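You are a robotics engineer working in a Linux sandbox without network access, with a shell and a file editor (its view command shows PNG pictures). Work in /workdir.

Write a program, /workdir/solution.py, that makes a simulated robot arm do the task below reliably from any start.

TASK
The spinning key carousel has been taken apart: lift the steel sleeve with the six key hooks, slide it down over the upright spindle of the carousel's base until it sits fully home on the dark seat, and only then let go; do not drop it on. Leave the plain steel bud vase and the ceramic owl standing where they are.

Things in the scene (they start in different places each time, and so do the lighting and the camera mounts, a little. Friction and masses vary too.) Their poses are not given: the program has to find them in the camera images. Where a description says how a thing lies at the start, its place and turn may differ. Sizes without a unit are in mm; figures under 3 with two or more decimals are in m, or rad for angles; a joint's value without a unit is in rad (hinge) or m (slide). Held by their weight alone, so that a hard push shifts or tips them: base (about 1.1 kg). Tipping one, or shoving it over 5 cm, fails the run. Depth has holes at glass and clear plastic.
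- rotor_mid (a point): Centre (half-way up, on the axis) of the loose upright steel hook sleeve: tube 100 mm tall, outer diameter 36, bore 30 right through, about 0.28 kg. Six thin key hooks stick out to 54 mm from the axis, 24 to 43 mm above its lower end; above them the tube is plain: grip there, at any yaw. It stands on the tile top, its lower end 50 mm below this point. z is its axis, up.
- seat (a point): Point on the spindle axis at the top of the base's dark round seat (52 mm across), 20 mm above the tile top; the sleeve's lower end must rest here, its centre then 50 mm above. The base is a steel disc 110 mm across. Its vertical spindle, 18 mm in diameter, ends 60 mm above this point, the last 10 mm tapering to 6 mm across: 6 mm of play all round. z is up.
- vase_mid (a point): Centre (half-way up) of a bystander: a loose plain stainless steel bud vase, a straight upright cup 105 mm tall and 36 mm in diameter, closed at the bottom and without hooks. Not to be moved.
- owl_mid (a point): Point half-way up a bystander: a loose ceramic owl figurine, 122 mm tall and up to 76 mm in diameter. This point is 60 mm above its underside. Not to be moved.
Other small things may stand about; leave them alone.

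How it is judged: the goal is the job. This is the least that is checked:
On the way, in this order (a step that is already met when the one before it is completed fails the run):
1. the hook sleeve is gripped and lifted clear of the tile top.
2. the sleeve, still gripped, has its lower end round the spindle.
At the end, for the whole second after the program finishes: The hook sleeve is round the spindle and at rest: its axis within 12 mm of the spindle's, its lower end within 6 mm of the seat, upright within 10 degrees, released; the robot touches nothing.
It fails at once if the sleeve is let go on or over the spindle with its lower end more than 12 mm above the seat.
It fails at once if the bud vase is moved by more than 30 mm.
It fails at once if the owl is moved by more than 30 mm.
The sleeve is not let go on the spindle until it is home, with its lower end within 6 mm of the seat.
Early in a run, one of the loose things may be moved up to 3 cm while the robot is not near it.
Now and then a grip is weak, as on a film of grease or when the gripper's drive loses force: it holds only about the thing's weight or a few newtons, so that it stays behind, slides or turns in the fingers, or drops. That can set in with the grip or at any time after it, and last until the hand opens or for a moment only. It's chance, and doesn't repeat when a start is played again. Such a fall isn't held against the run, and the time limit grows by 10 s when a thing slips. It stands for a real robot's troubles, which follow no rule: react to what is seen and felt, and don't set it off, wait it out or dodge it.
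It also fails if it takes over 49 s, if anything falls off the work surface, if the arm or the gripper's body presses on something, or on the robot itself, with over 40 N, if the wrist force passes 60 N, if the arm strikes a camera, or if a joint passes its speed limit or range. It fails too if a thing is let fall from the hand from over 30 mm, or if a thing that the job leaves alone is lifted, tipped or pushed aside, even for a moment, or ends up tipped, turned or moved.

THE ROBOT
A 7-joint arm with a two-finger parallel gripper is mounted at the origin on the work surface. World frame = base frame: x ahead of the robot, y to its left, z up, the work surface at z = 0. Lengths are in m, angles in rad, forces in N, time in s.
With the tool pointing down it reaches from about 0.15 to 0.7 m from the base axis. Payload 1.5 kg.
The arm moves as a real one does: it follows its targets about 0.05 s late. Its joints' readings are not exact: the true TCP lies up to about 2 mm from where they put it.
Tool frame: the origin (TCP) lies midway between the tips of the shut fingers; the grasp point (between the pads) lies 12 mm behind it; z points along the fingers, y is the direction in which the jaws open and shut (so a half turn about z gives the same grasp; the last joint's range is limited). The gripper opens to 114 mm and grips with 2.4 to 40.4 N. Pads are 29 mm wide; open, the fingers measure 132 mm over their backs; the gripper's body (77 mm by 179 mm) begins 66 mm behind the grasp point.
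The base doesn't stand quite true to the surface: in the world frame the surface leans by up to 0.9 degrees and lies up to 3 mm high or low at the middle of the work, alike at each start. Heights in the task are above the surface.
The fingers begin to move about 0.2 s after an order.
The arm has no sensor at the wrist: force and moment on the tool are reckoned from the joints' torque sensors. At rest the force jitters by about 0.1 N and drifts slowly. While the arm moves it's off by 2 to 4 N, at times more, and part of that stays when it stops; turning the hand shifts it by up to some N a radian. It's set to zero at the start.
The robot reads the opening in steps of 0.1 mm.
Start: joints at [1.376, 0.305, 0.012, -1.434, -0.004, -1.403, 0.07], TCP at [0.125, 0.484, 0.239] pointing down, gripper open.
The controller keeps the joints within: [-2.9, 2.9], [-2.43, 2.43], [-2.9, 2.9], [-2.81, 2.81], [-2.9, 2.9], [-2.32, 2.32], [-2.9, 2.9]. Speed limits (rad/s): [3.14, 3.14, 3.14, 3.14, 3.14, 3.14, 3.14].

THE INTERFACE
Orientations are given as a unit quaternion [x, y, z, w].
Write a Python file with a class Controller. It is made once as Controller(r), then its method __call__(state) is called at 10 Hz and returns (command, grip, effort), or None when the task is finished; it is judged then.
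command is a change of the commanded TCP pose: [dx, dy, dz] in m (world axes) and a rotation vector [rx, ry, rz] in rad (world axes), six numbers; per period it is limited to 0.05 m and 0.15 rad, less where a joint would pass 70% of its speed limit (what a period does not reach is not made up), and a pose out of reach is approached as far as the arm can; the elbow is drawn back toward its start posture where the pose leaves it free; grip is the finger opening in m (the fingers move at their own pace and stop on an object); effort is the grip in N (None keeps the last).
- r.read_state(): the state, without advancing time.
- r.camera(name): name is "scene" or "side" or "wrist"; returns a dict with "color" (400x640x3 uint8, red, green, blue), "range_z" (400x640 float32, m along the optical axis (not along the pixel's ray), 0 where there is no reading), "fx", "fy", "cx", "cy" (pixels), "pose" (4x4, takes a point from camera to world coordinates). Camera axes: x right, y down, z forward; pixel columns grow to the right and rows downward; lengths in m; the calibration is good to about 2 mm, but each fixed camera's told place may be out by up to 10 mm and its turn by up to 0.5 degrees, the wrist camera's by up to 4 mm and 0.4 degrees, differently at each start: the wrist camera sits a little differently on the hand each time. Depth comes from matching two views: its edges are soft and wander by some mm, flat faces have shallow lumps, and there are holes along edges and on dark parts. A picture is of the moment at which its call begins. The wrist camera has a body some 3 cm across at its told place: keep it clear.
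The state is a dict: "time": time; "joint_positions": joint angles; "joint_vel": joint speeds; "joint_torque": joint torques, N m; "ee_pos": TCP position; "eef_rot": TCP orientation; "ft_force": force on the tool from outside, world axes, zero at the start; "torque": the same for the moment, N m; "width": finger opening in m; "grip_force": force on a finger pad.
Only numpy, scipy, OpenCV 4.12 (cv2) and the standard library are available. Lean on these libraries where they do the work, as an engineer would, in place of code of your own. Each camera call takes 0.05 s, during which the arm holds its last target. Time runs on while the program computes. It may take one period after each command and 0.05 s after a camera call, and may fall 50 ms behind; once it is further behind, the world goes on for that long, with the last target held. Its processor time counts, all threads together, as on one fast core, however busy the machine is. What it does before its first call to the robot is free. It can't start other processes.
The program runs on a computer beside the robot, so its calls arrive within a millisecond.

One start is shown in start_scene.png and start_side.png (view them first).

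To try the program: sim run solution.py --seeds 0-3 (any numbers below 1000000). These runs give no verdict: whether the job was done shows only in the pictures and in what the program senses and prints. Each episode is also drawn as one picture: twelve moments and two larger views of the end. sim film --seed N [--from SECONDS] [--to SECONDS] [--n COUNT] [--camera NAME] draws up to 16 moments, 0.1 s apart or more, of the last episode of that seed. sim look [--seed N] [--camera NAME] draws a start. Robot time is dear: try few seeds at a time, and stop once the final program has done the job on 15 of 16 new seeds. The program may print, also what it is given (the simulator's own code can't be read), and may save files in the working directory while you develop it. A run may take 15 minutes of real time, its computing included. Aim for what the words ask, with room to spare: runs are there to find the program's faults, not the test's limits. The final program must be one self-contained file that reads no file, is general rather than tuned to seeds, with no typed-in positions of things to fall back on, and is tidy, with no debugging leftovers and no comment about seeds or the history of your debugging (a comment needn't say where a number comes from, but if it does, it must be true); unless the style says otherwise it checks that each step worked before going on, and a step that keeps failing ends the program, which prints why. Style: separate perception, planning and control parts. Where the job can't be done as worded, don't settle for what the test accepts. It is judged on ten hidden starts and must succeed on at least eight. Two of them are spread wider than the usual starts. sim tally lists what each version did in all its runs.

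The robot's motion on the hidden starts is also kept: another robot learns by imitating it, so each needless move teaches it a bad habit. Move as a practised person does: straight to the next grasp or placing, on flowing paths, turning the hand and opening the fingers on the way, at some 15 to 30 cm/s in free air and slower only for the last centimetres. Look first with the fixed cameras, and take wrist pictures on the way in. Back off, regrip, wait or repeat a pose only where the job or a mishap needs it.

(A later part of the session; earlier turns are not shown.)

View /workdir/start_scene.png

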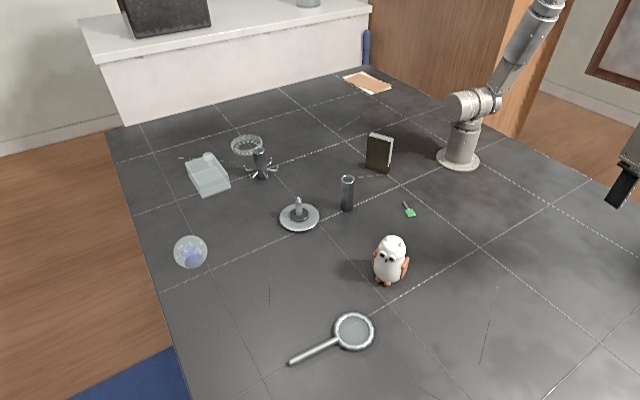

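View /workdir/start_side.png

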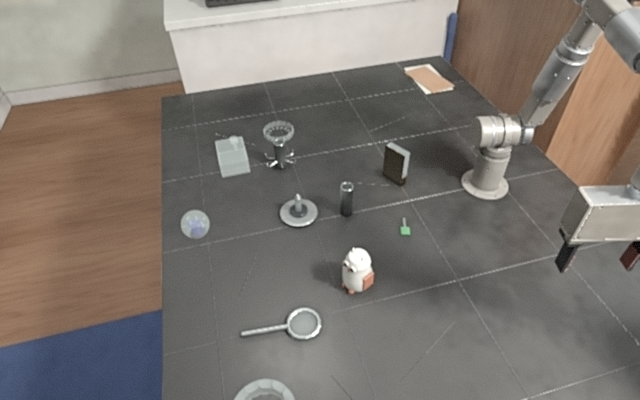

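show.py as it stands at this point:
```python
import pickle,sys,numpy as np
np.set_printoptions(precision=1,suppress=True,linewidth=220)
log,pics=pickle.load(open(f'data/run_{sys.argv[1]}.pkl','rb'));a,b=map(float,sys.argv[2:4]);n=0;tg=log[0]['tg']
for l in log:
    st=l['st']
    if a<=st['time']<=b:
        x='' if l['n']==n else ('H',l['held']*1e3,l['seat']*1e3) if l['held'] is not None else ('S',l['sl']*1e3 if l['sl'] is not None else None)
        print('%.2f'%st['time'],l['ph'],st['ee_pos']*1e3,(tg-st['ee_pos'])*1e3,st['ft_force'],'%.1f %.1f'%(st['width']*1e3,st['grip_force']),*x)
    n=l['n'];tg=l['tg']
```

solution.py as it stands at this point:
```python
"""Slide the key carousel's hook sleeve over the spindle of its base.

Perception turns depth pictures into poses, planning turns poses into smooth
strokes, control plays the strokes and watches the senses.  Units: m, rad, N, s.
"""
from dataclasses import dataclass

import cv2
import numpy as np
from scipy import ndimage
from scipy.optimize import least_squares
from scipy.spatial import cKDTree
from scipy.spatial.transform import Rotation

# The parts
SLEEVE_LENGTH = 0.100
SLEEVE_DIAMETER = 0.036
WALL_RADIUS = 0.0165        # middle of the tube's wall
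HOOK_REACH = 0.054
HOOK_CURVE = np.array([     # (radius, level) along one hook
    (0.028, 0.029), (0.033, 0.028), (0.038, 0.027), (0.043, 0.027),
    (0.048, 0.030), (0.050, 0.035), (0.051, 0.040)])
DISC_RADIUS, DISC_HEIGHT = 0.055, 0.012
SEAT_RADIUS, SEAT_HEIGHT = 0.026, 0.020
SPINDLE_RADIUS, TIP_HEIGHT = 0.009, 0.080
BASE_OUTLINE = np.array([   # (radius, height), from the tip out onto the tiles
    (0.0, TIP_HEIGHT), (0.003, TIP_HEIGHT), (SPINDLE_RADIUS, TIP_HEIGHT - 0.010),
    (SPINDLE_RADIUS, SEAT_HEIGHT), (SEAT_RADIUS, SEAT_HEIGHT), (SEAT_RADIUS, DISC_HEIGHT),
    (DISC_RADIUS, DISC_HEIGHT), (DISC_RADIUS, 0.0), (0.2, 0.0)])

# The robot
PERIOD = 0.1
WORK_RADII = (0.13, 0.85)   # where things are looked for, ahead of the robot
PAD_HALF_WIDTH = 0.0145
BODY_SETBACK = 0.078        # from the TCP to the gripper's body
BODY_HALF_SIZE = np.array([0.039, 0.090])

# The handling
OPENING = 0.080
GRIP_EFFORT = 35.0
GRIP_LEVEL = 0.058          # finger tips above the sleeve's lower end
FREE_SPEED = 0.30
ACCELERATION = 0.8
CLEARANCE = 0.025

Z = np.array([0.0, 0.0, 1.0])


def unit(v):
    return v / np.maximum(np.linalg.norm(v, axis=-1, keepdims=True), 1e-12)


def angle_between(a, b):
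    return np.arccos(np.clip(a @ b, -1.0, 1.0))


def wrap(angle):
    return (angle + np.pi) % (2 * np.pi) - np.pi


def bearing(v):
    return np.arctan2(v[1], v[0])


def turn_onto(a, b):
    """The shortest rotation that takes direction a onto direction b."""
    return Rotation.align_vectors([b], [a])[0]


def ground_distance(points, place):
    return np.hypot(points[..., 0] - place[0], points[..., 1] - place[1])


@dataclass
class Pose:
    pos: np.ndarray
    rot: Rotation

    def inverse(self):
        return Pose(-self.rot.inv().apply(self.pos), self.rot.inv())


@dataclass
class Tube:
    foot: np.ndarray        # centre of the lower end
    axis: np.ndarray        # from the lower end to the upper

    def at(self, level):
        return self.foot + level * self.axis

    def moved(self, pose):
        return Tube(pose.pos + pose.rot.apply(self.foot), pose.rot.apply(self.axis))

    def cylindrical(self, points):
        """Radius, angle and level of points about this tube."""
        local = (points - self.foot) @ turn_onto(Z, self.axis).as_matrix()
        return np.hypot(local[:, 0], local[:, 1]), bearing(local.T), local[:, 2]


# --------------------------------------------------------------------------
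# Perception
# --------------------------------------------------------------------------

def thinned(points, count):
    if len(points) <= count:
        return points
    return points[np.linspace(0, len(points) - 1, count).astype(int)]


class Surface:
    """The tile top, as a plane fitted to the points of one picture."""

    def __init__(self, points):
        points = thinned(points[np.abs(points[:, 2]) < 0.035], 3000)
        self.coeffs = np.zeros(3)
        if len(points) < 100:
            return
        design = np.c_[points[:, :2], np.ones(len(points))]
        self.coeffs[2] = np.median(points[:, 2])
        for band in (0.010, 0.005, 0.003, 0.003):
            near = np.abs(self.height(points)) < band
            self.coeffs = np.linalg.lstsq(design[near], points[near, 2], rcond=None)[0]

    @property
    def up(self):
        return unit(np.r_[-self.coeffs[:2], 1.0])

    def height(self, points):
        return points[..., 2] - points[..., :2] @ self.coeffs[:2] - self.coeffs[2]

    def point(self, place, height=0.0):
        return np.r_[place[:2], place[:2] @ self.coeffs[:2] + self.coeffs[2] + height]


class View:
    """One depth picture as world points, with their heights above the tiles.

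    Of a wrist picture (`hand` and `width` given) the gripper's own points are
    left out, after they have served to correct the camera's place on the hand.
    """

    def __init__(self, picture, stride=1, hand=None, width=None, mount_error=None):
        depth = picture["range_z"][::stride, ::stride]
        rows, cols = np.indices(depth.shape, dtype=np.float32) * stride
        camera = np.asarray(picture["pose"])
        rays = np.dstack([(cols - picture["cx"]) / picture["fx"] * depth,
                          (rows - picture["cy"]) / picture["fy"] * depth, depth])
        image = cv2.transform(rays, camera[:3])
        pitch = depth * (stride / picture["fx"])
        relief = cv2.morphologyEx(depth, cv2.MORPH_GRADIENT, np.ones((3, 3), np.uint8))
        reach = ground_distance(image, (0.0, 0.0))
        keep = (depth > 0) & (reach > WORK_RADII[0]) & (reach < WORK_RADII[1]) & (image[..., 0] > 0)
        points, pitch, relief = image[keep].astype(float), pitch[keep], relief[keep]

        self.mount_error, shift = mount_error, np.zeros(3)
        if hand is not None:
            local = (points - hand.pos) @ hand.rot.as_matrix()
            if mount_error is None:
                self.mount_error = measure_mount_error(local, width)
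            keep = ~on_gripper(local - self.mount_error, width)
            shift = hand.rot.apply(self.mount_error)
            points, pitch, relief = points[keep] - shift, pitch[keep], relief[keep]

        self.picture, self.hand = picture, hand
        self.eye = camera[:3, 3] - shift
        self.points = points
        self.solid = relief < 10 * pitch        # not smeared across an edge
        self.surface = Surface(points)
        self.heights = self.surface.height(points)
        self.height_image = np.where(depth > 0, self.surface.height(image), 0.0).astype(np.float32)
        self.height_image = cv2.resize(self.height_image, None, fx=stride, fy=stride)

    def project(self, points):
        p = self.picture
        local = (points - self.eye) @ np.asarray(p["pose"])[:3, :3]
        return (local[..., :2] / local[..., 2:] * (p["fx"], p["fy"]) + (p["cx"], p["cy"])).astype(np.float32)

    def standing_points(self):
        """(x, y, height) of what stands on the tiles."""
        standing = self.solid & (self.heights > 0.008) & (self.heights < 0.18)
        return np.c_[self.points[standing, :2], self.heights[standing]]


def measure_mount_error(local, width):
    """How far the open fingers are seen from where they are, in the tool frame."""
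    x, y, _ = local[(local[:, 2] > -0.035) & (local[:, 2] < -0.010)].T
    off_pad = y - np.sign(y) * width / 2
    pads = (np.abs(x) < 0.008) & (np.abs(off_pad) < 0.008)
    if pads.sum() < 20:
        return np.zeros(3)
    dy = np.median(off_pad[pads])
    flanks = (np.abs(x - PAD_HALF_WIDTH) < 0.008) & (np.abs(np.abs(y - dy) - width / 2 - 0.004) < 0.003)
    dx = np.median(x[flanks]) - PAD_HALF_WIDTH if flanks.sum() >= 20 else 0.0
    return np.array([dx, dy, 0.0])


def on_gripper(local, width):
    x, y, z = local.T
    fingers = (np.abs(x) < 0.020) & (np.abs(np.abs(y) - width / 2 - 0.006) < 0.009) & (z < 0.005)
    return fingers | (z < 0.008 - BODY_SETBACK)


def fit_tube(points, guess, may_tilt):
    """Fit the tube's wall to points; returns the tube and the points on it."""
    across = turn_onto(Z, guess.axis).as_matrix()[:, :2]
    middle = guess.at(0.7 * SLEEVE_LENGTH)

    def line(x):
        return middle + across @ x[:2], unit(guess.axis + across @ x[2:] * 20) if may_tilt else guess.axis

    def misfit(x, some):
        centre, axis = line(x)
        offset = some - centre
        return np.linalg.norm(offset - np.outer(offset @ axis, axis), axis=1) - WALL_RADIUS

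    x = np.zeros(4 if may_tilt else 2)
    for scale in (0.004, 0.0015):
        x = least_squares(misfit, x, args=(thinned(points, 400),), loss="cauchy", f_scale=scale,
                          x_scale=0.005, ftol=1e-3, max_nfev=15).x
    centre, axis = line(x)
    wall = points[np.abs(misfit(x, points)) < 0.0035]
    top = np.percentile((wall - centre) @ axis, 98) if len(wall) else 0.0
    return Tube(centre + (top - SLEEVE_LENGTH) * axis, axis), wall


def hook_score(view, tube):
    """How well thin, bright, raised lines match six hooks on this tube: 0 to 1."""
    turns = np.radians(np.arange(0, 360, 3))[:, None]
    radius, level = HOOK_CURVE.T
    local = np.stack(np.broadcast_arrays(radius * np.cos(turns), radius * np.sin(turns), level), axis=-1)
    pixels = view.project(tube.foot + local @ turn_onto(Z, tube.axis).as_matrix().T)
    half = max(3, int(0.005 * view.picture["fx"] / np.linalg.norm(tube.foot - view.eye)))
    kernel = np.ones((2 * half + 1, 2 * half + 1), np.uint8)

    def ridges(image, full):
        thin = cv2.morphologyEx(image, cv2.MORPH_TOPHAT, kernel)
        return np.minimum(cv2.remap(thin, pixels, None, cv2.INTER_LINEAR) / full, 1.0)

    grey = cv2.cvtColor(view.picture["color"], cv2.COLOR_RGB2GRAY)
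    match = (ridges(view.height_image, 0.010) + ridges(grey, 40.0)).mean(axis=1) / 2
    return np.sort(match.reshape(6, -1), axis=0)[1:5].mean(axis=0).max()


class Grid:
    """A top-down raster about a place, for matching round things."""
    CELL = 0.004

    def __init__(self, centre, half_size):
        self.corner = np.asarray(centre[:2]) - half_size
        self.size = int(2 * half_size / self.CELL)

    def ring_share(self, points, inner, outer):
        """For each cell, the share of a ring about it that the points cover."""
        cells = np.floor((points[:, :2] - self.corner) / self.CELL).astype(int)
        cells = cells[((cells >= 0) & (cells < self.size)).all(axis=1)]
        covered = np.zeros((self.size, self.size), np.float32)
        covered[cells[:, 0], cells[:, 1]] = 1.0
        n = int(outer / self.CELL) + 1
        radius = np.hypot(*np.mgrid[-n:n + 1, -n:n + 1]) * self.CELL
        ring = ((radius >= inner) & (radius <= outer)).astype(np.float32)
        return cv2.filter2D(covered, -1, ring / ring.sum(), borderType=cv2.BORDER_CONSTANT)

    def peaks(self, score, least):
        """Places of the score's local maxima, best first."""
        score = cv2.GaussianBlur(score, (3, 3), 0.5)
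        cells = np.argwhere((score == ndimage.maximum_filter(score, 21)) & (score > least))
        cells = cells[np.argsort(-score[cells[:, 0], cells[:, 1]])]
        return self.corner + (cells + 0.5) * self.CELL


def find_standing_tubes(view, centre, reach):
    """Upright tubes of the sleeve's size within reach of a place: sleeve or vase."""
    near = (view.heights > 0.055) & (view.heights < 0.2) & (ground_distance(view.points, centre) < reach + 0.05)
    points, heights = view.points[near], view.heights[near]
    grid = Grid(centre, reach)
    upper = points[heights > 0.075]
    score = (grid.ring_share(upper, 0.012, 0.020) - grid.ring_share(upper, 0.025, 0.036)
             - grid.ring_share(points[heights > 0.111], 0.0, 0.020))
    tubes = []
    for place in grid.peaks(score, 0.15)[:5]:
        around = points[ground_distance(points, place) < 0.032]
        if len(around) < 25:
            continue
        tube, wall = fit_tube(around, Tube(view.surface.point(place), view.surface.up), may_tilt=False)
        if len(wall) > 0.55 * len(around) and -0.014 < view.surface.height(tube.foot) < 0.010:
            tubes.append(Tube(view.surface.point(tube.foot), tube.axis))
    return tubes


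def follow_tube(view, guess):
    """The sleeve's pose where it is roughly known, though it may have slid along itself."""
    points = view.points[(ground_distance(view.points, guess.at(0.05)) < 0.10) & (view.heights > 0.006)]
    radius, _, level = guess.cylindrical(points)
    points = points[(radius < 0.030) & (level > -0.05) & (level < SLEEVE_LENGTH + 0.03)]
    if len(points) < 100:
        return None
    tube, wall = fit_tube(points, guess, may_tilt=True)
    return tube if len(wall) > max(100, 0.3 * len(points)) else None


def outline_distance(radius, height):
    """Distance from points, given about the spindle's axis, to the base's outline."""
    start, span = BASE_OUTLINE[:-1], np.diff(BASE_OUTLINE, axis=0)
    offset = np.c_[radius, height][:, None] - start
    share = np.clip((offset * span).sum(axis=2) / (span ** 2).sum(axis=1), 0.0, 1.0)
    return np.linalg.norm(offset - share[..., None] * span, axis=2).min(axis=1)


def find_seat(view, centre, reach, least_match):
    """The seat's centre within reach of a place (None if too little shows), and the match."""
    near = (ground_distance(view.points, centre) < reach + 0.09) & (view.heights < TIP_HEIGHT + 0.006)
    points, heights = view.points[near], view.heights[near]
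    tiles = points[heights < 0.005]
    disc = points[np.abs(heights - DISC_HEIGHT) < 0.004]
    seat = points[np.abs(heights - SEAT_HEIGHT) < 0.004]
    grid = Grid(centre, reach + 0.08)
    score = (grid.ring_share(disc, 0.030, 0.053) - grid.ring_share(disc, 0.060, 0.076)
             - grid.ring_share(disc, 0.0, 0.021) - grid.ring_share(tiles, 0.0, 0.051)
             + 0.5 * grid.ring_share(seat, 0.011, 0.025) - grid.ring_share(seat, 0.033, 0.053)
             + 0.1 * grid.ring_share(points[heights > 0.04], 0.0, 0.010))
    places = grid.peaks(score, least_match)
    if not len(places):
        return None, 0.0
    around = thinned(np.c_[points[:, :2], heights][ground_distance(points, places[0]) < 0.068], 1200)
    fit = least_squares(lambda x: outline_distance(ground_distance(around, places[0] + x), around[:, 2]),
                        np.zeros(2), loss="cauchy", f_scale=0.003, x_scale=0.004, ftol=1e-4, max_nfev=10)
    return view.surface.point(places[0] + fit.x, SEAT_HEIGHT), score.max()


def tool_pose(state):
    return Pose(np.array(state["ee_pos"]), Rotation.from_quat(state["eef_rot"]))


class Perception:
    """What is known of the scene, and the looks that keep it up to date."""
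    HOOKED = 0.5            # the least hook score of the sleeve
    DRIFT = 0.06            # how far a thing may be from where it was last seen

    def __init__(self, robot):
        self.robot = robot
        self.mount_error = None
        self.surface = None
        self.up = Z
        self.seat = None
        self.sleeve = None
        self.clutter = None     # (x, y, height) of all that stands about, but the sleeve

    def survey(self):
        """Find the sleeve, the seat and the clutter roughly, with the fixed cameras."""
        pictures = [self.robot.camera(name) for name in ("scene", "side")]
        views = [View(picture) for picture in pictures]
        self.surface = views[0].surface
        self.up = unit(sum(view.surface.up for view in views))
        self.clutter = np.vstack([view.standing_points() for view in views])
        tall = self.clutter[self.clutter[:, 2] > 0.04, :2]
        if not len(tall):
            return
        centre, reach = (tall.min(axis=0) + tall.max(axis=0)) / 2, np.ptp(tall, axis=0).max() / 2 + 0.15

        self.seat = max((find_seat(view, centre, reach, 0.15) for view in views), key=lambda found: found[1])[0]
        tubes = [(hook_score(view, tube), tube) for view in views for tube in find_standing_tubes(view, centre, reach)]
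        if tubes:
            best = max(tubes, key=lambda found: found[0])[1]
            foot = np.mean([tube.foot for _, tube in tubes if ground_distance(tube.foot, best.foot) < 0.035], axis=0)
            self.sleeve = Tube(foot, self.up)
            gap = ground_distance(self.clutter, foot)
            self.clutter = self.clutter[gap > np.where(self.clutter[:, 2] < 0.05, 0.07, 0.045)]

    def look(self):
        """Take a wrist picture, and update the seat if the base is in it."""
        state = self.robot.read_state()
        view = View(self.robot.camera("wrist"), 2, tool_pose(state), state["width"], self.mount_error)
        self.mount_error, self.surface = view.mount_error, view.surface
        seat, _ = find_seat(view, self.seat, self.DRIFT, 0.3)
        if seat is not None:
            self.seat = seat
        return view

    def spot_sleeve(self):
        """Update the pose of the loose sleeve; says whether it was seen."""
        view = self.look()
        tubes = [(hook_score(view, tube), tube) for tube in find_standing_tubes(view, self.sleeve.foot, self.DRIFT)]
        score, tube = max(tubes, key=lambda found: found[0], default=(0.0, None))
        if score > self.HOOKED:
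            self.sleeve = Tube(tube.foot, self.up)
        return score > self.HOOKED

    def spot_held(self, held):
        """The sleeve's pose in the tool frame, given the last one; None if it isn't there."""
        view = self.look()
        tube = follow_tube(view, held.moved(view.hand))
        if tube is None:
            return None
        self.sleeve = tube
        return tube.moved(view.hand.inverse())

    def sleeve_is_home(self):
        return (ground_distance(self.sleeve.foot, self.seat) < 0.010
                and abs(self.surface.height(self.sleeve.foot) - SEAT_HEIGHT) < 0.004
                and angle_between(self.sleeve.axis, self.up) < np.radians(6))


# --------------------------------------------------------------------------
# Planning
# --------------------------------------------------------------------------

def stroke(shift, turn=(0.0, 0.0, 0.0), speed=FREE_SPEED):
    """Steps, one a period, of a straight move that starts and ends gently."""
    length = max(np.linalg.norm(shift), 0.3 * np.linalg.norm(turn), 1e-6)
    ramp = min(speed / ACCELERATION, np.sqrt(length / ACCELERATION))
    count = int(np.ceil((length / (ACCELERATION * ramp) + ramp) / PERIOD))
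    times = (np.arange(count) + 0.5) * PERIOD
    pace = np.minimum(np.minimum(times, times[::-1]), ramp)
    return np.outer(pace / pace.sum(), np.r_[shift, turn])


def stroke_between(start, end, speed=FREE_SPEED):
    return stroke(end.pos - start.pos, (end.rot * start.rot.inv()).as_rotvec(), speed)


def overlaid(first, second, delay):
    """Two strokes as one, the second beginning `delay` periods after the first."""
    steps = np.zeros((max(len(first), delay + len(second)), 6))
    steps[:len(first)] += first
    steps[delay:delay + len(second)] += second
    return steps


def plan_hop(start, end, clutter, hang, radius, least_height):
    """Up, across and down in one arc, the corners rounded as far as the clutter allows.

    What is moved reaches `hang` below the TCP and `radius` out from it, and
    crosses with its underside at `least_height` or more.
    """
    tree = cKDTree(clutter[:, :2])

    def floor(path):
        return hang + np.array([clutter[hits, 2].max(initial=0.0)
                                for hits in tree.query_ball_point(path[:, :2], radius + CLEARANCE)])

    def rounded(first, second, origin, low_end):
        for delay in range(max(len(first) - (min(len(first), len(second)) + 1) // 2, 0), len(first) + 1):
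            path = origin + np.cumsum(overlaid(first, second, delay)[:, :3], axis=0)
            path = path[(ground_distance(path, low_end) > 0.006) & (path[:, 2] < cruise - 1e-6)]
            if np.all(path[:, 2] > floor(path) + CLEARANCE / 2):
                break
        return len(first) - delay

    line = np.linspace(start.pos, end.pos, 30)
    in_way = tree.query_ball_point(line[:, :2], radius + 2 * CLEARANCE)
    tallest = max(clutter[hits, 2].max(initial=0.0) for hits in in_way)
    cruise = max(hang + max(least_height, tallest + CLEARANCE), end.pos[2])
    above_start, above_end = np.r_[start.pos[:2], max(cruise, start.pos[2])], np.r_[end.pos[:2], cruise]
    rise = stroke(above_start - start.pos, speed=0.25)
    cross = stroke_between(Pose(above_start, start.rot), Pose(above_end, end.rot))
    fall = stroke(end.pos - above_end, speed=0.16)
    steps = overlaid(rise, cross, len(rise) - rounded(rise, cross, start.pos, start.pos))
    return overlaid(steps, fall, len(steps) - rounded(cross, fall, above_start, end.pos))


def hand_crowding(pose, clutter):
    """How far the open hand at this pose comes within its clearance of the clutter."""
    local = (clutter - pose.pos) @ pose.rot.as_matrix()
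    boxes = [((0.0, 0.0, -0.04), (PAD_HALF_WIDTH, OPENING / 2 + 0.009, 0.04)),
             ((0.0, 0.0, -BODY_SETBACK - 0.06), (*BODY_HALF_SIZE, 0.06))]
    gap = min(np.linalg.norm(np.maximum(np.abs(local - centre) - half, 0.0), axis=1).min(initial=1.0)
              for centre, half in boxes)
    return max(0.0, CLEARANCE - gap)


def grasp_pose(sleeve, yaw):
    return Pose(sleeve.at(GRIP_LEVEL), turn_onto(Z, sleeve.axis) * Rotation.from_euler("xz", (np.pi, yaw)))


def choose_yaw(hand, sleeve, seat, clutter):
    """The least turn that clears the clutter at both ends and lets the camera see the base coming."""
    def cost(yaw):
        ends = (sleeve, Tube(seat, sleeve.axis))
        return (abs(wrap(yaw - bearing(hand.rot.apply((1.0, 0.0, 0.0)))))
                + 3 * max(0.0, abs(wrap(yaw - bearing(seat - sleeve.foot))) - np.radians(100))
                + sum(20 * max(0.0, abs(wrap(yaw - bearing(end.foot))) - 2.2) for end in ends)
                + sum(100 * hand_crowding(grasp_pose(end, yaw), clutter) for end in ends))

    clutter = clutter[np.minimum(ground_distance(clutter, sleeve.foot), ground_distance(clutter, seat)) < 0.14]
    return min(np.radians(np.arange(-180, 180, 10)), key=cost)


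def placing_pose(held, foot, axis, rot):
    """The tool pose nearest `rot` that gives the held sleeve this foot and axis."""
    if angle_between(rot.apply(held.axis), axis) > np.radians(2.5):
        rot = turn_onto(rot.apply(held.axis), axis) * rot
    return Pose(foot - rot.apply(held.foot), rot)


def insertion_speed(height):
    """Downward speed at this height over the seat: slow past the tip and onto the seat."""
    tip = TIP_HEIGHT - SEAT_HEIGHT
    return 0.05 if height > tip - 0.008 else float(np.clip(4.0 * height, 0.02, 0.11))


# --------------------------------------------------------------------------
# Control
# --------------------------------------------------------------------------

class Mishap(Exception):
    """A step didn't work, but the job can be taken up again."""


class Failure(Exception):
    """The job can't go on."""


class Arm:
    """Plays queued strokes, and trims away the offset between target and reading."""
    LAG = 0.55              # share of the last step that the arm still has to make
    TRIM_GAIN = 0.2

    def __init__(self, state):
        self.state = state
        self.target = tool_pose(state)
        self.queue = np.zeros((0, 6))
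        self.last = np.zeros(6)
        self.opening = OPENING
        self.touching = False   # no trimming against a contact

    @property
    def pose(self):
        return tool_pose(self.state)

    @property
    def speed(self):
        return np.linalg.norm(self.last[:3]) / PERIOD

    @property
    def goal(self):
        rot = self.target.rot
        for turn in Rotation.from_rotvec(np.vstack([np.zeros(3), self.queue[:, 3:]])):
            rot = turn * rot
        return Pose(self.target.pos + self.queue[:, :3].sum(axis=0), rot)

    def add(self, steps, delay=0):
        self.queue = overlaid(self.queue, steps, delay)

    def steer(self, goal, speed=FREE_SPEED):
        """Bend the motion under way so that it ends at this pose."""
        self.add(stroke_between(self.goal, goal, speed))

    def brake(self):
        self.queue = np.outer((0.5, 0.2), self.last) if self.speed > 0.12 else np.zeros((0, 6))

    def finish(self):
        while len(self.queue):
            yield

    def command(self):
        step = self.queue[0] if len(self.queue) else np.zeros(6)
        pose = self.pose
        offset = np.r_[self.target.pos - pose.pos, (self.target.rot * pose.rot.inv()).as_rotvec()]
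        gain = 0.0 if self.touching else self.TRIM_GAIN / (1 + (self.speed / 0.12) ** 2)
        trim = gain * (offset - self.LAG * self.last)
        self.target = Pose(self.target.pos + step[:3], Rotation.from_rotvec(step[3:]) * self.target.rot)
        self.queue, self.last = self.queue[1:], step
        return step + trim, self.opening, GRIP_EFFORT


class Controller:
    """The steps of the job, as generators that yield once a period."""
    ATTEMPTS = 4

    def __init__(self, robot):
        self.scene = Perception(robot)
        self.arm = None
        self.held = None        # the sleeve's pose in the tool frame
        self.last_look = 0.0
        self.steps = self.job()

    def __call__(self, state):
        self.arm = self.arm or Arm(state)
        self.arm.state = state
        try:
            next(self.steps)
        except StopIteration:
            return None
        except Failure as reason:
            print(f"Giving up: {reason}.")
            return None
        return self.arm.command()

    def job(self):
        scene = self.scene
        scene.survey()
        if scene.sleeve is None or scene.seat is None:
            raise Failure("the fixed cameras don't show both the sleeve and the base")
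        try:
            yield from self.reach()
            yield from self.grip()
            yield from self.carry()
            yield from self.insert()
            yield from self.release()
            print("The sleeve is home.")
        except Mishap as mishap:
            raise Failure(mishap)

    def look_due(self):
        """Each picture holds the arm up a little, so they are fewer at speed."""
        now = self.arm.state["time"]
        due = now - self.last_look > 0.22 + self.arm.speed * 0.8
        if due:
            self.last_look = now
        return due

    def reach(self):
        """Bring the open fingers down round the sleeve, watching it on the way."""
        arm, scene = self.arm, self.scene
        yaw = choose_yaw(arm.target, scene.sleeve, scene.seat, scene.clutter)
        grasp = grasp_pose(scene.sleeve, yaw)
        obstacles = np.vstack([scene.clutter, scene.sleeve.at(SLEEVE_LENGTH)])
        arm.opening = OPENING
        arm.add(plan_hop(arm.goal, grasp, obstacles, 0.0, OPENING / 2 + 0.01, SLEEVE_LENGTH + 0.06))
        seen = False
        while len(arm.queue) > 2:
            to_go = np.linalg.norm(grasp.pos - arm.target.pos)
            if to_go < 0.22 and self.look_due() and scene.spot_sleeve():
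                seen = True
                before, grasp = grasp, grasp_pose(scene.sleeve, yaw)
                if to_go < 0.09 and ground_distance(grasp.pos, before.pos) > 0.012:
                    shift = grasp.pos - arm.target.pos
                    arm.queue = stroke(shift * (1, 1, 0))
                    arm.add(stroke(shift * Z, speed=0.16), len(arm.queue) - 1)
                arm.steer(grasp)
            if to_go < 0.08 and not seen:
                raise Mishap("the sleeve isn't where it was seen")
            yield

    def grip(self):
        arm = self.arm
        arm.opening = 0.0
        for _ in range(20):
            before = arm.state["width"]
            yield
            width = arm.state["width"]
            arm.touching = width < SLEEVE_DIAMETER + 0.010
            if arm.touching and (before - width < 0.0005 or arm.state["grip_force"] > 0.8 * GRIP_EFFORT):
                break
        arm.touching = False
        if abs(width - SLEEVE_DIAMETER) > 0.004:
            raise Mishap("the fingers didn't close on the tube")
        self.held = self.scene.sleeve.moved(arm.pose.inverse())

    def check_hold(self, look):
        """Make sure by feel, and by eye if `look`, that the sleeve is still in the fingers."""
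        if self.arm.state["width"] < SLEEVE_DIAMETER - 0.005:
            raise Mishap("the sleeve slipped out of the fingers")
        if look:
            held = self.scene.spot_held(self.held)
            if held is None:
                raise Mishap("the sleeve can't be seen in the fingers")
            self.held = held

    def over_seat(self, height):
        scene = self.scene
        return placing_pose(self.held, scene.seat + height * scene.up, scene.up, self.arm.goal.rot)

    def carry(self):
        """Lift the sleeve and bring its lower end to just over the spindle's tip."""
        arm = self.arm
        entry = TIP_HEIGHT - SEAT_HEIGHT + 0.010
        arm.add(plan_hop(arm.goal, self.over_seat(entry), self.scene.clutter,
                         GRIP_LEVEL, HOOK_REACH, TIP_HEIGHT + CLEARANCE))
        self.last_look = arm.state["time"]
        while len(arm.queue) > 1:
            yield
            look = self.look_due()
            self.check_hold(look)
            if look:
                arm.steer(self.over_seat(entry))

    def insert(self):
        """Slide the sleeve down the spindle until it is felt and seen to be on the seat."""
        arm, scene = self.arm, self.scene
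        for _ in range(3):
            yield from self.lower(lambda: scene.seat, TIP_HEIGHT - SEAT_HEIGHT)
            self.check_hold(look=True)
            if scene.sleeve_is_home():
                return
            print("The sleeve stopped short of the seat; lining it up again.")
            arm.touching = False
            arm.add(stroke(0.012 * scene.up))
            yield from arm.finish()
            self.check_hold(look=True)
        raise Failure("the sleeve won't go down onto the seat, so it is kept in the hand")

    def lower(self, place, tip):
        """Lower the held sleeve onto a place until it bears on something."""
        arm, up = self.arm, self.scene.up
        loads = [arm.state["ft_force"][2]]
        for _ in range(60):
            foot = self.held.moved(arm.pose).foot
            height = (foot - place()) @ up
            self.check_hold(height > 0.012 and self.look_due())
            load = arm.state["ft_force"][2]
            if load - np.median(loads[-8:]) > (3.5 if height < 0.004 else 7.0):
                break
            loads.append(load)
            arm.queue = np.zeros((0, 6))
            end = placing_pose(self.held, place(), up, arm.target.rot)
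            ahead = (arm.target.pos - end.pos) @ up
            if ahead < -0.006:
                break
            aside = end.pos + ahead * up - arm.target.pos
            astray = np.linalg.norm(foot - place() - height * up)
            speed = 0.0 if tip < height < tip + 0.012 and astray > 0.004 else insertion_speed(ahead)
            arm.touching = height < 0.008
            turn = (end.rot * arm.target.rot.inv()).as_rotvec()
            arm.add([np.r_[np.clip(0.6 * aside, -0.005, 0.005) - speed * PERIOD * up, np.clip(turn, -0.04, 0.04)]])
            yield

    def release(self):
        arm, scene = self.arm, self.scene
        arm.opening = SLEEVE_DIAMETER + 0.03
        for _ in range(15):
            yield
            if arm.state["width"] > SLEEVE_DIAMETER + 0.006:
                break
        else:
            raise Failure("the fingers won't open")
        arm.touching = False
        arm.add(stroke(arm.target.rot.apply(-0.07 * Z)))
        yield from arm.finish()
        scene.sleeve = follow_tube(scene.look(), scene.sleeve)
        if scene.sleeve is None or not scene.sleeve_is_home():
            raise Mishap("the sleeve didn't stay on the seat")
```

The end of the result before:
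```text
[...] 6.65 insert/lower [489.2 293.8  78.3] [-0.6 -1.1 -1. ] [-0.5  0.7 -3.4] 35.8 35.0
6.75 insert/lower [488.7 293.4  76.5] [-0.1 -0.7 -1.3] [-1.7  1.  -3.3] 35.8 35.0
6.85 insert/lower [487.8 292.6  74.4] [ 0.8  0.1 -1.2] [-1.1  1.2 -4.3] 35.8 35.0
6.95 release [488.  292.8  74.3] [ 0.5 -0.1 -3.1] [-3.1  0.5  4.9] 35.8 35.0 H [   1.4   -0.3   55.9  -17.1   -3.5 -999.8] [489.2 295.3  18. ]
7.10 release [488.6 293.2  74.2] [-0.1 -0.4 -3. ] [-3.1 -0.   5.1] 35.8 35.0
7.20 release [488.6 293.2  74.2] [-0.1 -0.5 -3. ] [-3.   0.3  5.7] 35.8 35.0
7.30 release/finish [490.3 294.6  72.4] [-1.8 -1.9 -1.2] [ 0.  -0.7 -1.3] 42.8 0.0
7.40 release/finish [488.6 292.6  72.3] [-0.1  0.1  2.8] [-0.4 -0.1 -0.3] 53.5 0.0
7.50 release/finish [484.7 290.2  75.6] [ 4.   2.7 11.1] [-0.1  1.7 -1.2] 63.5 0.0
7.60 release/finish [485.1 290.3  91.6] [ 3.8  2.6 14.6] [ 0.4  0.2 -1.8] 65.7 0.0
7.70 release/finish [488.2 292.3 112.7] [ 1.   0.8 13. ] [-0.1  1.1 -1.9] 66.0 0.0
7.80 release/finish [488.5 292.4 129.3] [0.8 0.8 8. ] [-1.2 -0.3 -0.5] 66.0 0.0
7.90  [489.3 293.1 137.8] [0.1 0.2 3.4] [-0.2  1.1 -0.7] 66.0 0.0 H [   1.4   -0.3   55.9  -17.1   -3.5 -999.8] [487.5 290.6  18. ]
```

```bash
cd /workdir; python3 - <<'E'
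s=open('solution.py').read()
s=s.replace('''        seat, _ = find_seat(view, self.seat, self.DRIFT, 0.3)
        if seat is not None:
            self.seat = seat
        return view
''','''        seat = None if self.sleeve_on_spindle() else find_seat(view, self.seat, self.DRIFT, 0.3)[0]
        self.seat = view.surface.point(self.seat if seat is None else seat, SEAT_HEIGHT)
        return view
''').replace("and update the seat if the base is in it.","and update the seat if the sleeve leaves the base in view.")
s=s.replace('''    def sleeve_is_home(self):
''','''    def sleeve_on_spindle(self):
        return (ground_distance(self.sleeve.foot, self.seat) < 0.010
                and self.surface.height(self.sleeve.foot) < TIP_HEIGHT - 0.006)

    def sleeve_is_home(self):
''').replace('''        return (ground_distance(self.sleeve.foot, self.seat) < 0.010
                and abs(''','''        return (self.sleeve_on_spindle()
                and abs(''')
open('solution.py','w').write(s)
E
cat solution.py harness.py > dev.py; sim run dev.py --seeds 3-14 | grep -v -e drawn -e printed: | sed 's/(forces.*limit)//'
```

```text
seed 3: ran (10.05 s, 0.15 s of it while the program computed)
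  peaks : {'wrist_N': 7.06, 'joint_speed': 0.35}
    The sleeve is home.
    log 897794 off 1.4 h 20.0 tilt 1.5 pics 14 hang [55. 56.]
seed 4: ran (9.7 s, 0.15 s of it while the program computed)
  peaks : {'wrist_N': 7.99, 'joint_speed': 0.35}
    The sleeve is home.
    log 894955 off 1.7 h 19.7 tilt 1.8 pics 13 hang [55. 57.]
seed 5: ran (9.62 s, 0.12 s of it while the program computed)
  peaks : {'wrist_N': 13.39, 'joint_speed': 0.44}
    The sleeve is home.
    log 887488 off 1.9 h 20.0 tilt 2.0 pics 16 hang [56. 57.]
seed 6: ran (9.72 s, 0.12 s of it while the program computed)
  peaks : {'wrist_N': 7.21, 'joint_speed': 0.33}
    The sleeve is home.
    log 881897 off 0.6 h 20.1 tilt 1.1 pics 14 hang [55. 56.]
seed 7: ran (9.02 s, 0.12 s of it while the program computed)
  peaks : {'wrist_N': 8.24, 'joint_speed': 0.49}
    The sleeve is home.
    log 872275 off 0.4 h 19.9 tilt 1.1 pics 14 hang [56. 57.]
seed 8: ran (8.8 s, 0.15 s of it while the program computed)
  peaks : {'wrist_N': 7.31, 'joint_speed': 0.31}
    The sleeve is home.
    log 914700 off 2.4 h 19.6 tilt 1.7 pics 13 hang [57. 57.]
seed 9: ran (8.74 s, 0.09 s of it while the program computed)
  peaks : {'wrist_N': 11.38, 'joint_speed': 0.39}
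    The sleeve is home.
    log 884266 off 1.6 h 20.2 tilt 1.5 pics 13 hang [56. 56.]
seed 10: ran (10.14 s, 0.14 s of it while the program computed)
  peaks : {'wrist_N': 6.13, 'joint_speed': 0.38}
    The sleeve is home.
    log 882344 off 2.3 h 20.0 tilt 1.4 pics 14 hang [55. 56.]
seed 11: ran (9.72 s, 0.12 s of it while the program computed)
  peaks : {'wrist_N': 6.94, 'joint_speed': 0.42}
    The sleeve is home.
    log 873241 off 2.3 h 20.0 tilt 1.3 pics 14 hang [56. 56.]
seed 12: ran (9.18 s, 0.13 s of it while the program computed)
  peaks : {'wrist_N': 6.44, 'joint_speed': 0.38}
    The sleeve is home.
    log 885067 off 2.4 h 19.7 tilt 1.9 pics 13 hang [56. 56.]
seed 13: ran (8.76 s, 0.11 s of it while the program computed)
  peaks : {'wrist_N': 7.53, 'joint_speed': 0.34}
    The sleeve is home.
    log 901515 off 1.6 h 19.9 tilt 1.7 pics 13 hang [56. 56.]
seed 14: ran (9.64 s, 0.14 s of it while the program computed)
  peaks : {'wrist_N': 6.64, 'joint_speed': 0.34}
    The sleeve is home.
    log 896828 off 2.9 h 20.2 tilt 2.2 pics 14 hang [55. 56.]
12 run
```

```bash
cd /workdir; python3 - <<'E'
import pickle,glob,numpy as np
for f in sorted(glob.glob('data/run_*')):
    log,_=pickle.load(open(f,'rb'));L=[l for l in log if l['ph'].startswith(('carry','insert'))]
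    print(f,'%.1f %.4f'%(min(l['st']['grip_force'] for l in L),min(l['st']['width'] for l in L)))
E
cat > inject.py <<'E'

_D=Controller
class Controller(_D):
    """FAULTS: list of (phase, tick, kind, duration); picked by a counter file."""
    def _tweak(s,st,o):
        if not hasattr(s,'_f'):
            k=int(abs(s._r.pics[0][2]['pose'][0,3])*1e6)
            s._f=FAULTS.get(k) or list(FAULTS.values())[k%len(FAULTS)]; s._n=0; s._on=None; print('fault',s._f)
        if o is None: return o
        ph,tick,kind,dur=s._f
        if s._on is None and s._phase().startswith(ph):
            s._n+=1
            if s._n>=tick: s._on=dur; print('fault at %.2f'%st['time'])
        if s._on:
            s._on-=1
            if o[1]>0.04: s._on=0
            elif kind=='weak': o=(o[0],o[1],2.4)
            else: o=(o[0],kind,o[2])
        return o
E
(cat solution.py harness.py inject.py; echo "FAULTS={879340:('carry',1,'weak',999),883616:('carry',9,.038,4),897259:('carry',4,.038,4),897794:('carry',12,.038,4),887488:('carry',8,.0362,1)}") > dev.py; sim run dev.py --seeds 0-3 | grep -v -e printed: | sed 's/(forces.*limit)//'
```

```text
data/run_872275.pkl 35.0 0.0345
data/run_873241.pkl 35.0 0.0362
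data/run_879340.pkl 35.0 0.0358
data/run_881897.pkl 35.0 0.0359
data/run_882344.pkl 35.0 0.0360
data/run_883616.pkl 35.0 0.0362
data/run_884266.pkl 35.0 0.0346
data/run_885067.pkl 35.0 0.0362
data/run_887488.pkl 35.0 0.0345
data/run_894955.pkl 35.0 0.0344
data/run_896828.pkl 35.0 0.0359
data/run_897259.pkl 35.0 0.0361
data/run_897794.pkl 35.0 0.0362
data/run_901515.pkl 35.0 0.0344
data/run_914700.pkl 35.0 0.0350
seed 0: ran (9.37 s, 0.12 s of it while the program computed)
  peaks : {'wrist_N': 5.6, 'joint_speed': 0.59}
    fault ('carry', 1, 'weak', 999)
    fault at 3.47
    The sleeve is home.
    log 879340 off 1.8 h 20.0 tilt 1.6 pics 15 hang [56. 64.]
seed 1: ran (7.5 s, 0.1 s of it while the program computed)
  peaks : {'wrist_N': 7.01, 'joint_speed': 0.4}
    fault ('carry', 9, 0.038, 4)
    fault at 5.30
    Giving up: the sleeve slipped out of the fingers.
    log 883616 off 87.7 h 0.7 tilt 7.0 pics 8 hang [ 55. 165.]
seed 2: ran (6.22 s, 0.17 s of it while the program computed)
  peaks : {'wrist_N': 6.51, 'joint_speed': 0.36}
    fault ('carry', 4, 0.038, 4)
    fault at 4.32
    Giving up: the sleeve can't be seen in the fingers.
    log 897259 off 249.3 h 43.7 tilt 0.5 pics 7 hang [56. 56.]
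seed 3: ran (7.2 s, 0.15 s of it while the program computed)
  peaks : {'wrist_N': 6.68, 'joint_speed': 0.39}
    fault ('carry', 12, 0.038, 4)
    fault at 5.20
    Giving up: the sleeve can't be seen in the fingers.
    log 897794 off 161.5 h 108.5 tilt 4.5 pics 9 hang [56. 56.]
seed 0 drawn, picture: /workdir/pics/film_40_0.png
seed 1 drawn, picture: /workdir/pics/film_40_1.png
seed 2 drawn, picture: /workdir/pics/film_40_2.png
seed 3 drawn, picture: /workdir/pics/film_40_3.png
4 run
```

```bash
cd /workdir; python3 -c "
import cv2,numpy as np
cv2.imwrite('a.png',np.vstack([cv2.imread(f'pics/film_40_{i}.png')[675:] for i in (1,2,3)]))"; python3 show.py 879340 3.3 8;python3 show.py 883616 5 8
```

View /workdir/a.png

```text
3.37 grip [467.9  69.4  57.4] [-0.8 -0.3  1.8] [-1.6 -0.6 -0.3] 39.7 0.0
3.47 carry [467.7  69.3  57.5] [-0.6 -0.3  1.7] [-2.   0.5 -2.1] 35.8 35.0
3.57 carry [466.2  69.4  59.1] [ 0.9 -0.3  3.5] [-1.7  0.4 -3.9] 36.6 2.4
3.67 carry [463.3  68.6  65.5] [3.8 0.5 7.3] [-1.9  1.2 -4. ] 36.6 2.4
3.77 carry [462.4  68.2  79.9] [4.7 0.8 9.9] [-1.1 -1.2 -4. ] 36.6 2.4
3.87 carry [465.9  68.8  99.9] [ 1.2  0.3 11.2] [-0.6  1.3 -5.5] 36.6 2.4 H [    0.4    -0.5    56.1    -1.6     0.8 -1000. ] [488.7 291.1  17.8]
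4.02 carry [465.6  69.9 120.8] [ 1.7  2.1 11.3] [-1.2  2.1 -5.6] 36.6 2.4
4.12 carry [465.8  73.9 140.6] [2.7 8.8 8.5] [ 0.3 -2.1 -4.2] 36.6 2.4
4.22 carry [469.7  88.9 154.8] [ 0.7 11.8  4.5] [ 0.6 -1.  -2.8] 36.6 2.4
4.32 carry [471.9 110.8 163.2] [ 1.2 15.1 -0.5] [-2.1  0.2 -3. ] 36.6 2.4 H [  -0.9    0.3   56.2   15.9   -9.5 -999.8] [488.1 292.   17.6]
4.47 carry [473.3 136.6 165.7] [ 2.1 17.6 -3. ] [-2.1 -2.7 -1.1] 36.4 2.4
4.57 carry [478.2 160.7 165.6] [-0.5 21.6 -2.9] [ 0.1 -2.2 -3.2] 36.2 2.4
4.67 carry [479.7 197.2 164.9] [ 0.9 12.1 -2.2] [-1.2  1.6 -4.6] 35.9 2.4
4.77 carry [481.9 224.5 164.7] [ 1.6 11.8 -2.1] [-2.  -0.  -3.2] 35.7 2.4 H [  -0.9   -0.2   59.5   15.2   -1.4 -999.9] [488.4 291.3  17.8]
4.92 carry [482.5 245.2 165.5] [ 4.1 16.  -1.2] [-3.7 -1.5 -3.6] 35.3 2.4
5.02 carry [493.  264.7 167.7] [-4.2 14.1 -1.6] [ 1.9 -0.1 -3.3] 35.1 2.4
5.12 carry [489.  285.6 166.6] [ 1.   4.  -2.8] [-1.2 -0.6 -3.2] 34.8 2.4 H [  -1.8    0.4   63.    21.1   -8.7 -999.7] [487.9 290.2  18. ]
5.27 carry [489.2 290.5 162.5] [ 0.8  2.7 -4. ] [-1.2 -0.8 -2. ] 34.6 2.4
5.37 insert/lower [494.9 292.  157.9] [-5.4  1.1 -4.6] [-0.4  0.1 -2.3] 34.6 2.4
5.47 insert/lower [492.1 292.8 152.4] [-2.7  0.3 -4.1] [-1.3  1.7 -2.9] 34.6 2.4 H [   5.9   -0.7   64.1  -77.7    5.2 -997. ] [488.1 290.4  18. ]
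5.62 insert/lower [491.2 290.9 145.4] [-1.6  0.6 -2. ] [-0.9 -1.6 -2.7] 34.6 2.4
5.72 insert/lower [487.1 293.5 140.3] [ 2.7 -4.   3. ] [ 0.3  0.3 -5.4] 34.6 2.4 H [   5.9   -0.5   64.3  -77.2    3.7 -997. ] [488.3 290.7  18. ]
5.87 insert/lower [489.5 291.5 141. ] [ 0.3 -2.7 -2.6] [-0.7  1.  -1.1] 34.6 2.4
5.97 insert/lower [492.6 290.4 137.5] [-2.8 -2.  -4.2] [-0.6 -0.2 -2.1] 34.6 2.4
6.07 insert/lower [489.8 288.9 129.4] [-0.2 -0.7 -7.1] [-0.2  1.1 -3.1] 34.6 2.4 H [   5.9   -0.2   64.3  -78.6   -2.2 -996.9] [488.3 290.9  18. ]
6.22 insert/lower [491.1 289.4 117.5] [-1.8 -1.1 -6.2] [ 0.6 -0.8 -2.3] 34.6 2.4
6.32 insert/lower [489.1 288.4 105.5] [-0.1 -0.2 -5.2] [-1.7  1.  -2.7] 34.6 2.4
6.42 insert/lower [488.8 287.9  95.9] [ 0.2  0.3 -2.7] [-2.7  0.  -3.6] 34.6 2.4 H [   6.1   -0.3   64.4  -79.5    0.1 -996.8] [488.3 290.9  18.1]
6.57 insert/lower [488.9 287.8  91.1] [ 0.   0.2 -2.1] [-1.8  0.4 -3.1] 34.6 2.4
6.67 insert/lower [488.7 288.   87.9] [ 0.2 -0.  -1.4] [-1.2  1.6 -3.3] 34.6 2.4
6.77 insert/lower [488.9 288.1  85.6] [ 0.  -0.2 -1.1] [-1.7  0.5 -4.3] 34.6 2.4
6.87 insert/lower [488.7 288.   83.7] [ 0.2 -0.1 -1.2] [-2.   2.1 -4. ] 34.6 2.4
6.97 release [489.  288.8  83.2] [-0.2 -0.9 -2.7] [-2.2  1.   2.3] 34.6 2.4 H [   5.9   -1.1   64.1  -77.4    9.4 -997. ] [488.3 290.9  18.1]
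7.12 release [489.1 290.2  82.7] [-0.2 -2.3 -2.2] [-1.3  1.3  3.7] 34.4 35.0
7.22 release [489.1 290.1  82.7] [-0.2 -2.2 -2.2] [-1.2  2.2  5.4] 34.4 35.0
7.32 release [487.5 288.5  80.4] [ 1.3 -0.6  0.1] [-1.2 -0.8 -1.1] 41.4 0.0
7.42 release/finish [488.6 287.3  80. ] [0.3 0.7 0.5] [-0.9 -0.3 -1.1] 52.1 0.0
7.52 release/finish [488.5 284.7  80.1] [0.4 3.4 4.3] [ 0.6  0.8 -0.5] 62.8 0.0
7.62 release/finish [486.1 285.4  84.6] [ 3.   3.2 11.4] [-0.2  0.7 -2.6] 65.6 0.0
7.72 release/finish [487.7 287.3 101.7] [ 1.9  2.3 13.8] [-0.4  0.  -2. ] 66.0 0.0
7.82 release/finish [489.  289.6 122.6] [ 1.   0.9 12.2] [-0.8 -1.5 -0.8] 66.0 0.0
7.92 release/finish [490.  290.9 139.2] [0.2 0.2 7.3] [-0.1  1.5 -1.6] 66.0 0.0
5.00 carry [ 641.  -147.2  122.2] [ 0.1  1.8 10.1] [-0.3  0.  -5.7] 36.2 35.0
5.10 carry [ 638.9 -143.   141.3] [-2.   7.6  7.7] [ 2.8  0.3 -2. ] 36.2 35.0
5.20 carry [ 634.6 -131.   157.8] [-4.4 12.   1.4] [ 1.6  0.3 -1.8] 36.2 35.0
5.30 carry [ 628.3 -109.5  165.6] [-7.6 13.7 -3.1] [ 0.1  0.1 -1.2] 36.2 35.0 H [   -0.3    -0.6    54.8     2.3     4.1 -1000. ] [546.9  78.9  20.3]
5.45 carry [621.8 -83.6 165.5] [-11.1  12.3  -3.2] [ 5.7 -2.3 -2.8] 36.2 35.0
5.55 carry [604.3 -64.  165.4] [-3.8 17.5 -3. ] [-1.4 -1.1 -3. ] 36.2 35.0
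5.65 carry [598.9 -31.8 165.9] [-8.5 10.1 -3.6] [ 0.8  0.6 -2.1] 37.7 0.5
5.75 carry [586.9  -5.9 166.6] [-6.7  8.9 -4.3] [ 2.   0.4 -0.2] 37.9 0.0 H [  15.     8.1  165.1  -78.   -86.  -993.2] [547.8  78.4  20.1]
5.90 carry [579.   12.5 167.6] [-8.8 15.2 -1.9] [ 1.1  2.4 -1.8] 38.0 0.0
6.00 carry [568.2  35.2 174.3] [-6.8 15.4  1.8] [ 0.6 -1.2 -0.8] 38.0 0.0
6.10 carry [556.5  63.3 185.9] [-0.8  3.3  7.6] [-2.5  4.1 -3. ] 31.0 0.0
6.20  [553.7  73.4 205.4] [-0.7  2.6  8.8] [-1.4  2.3 -0.6] 20.2 0.0
```

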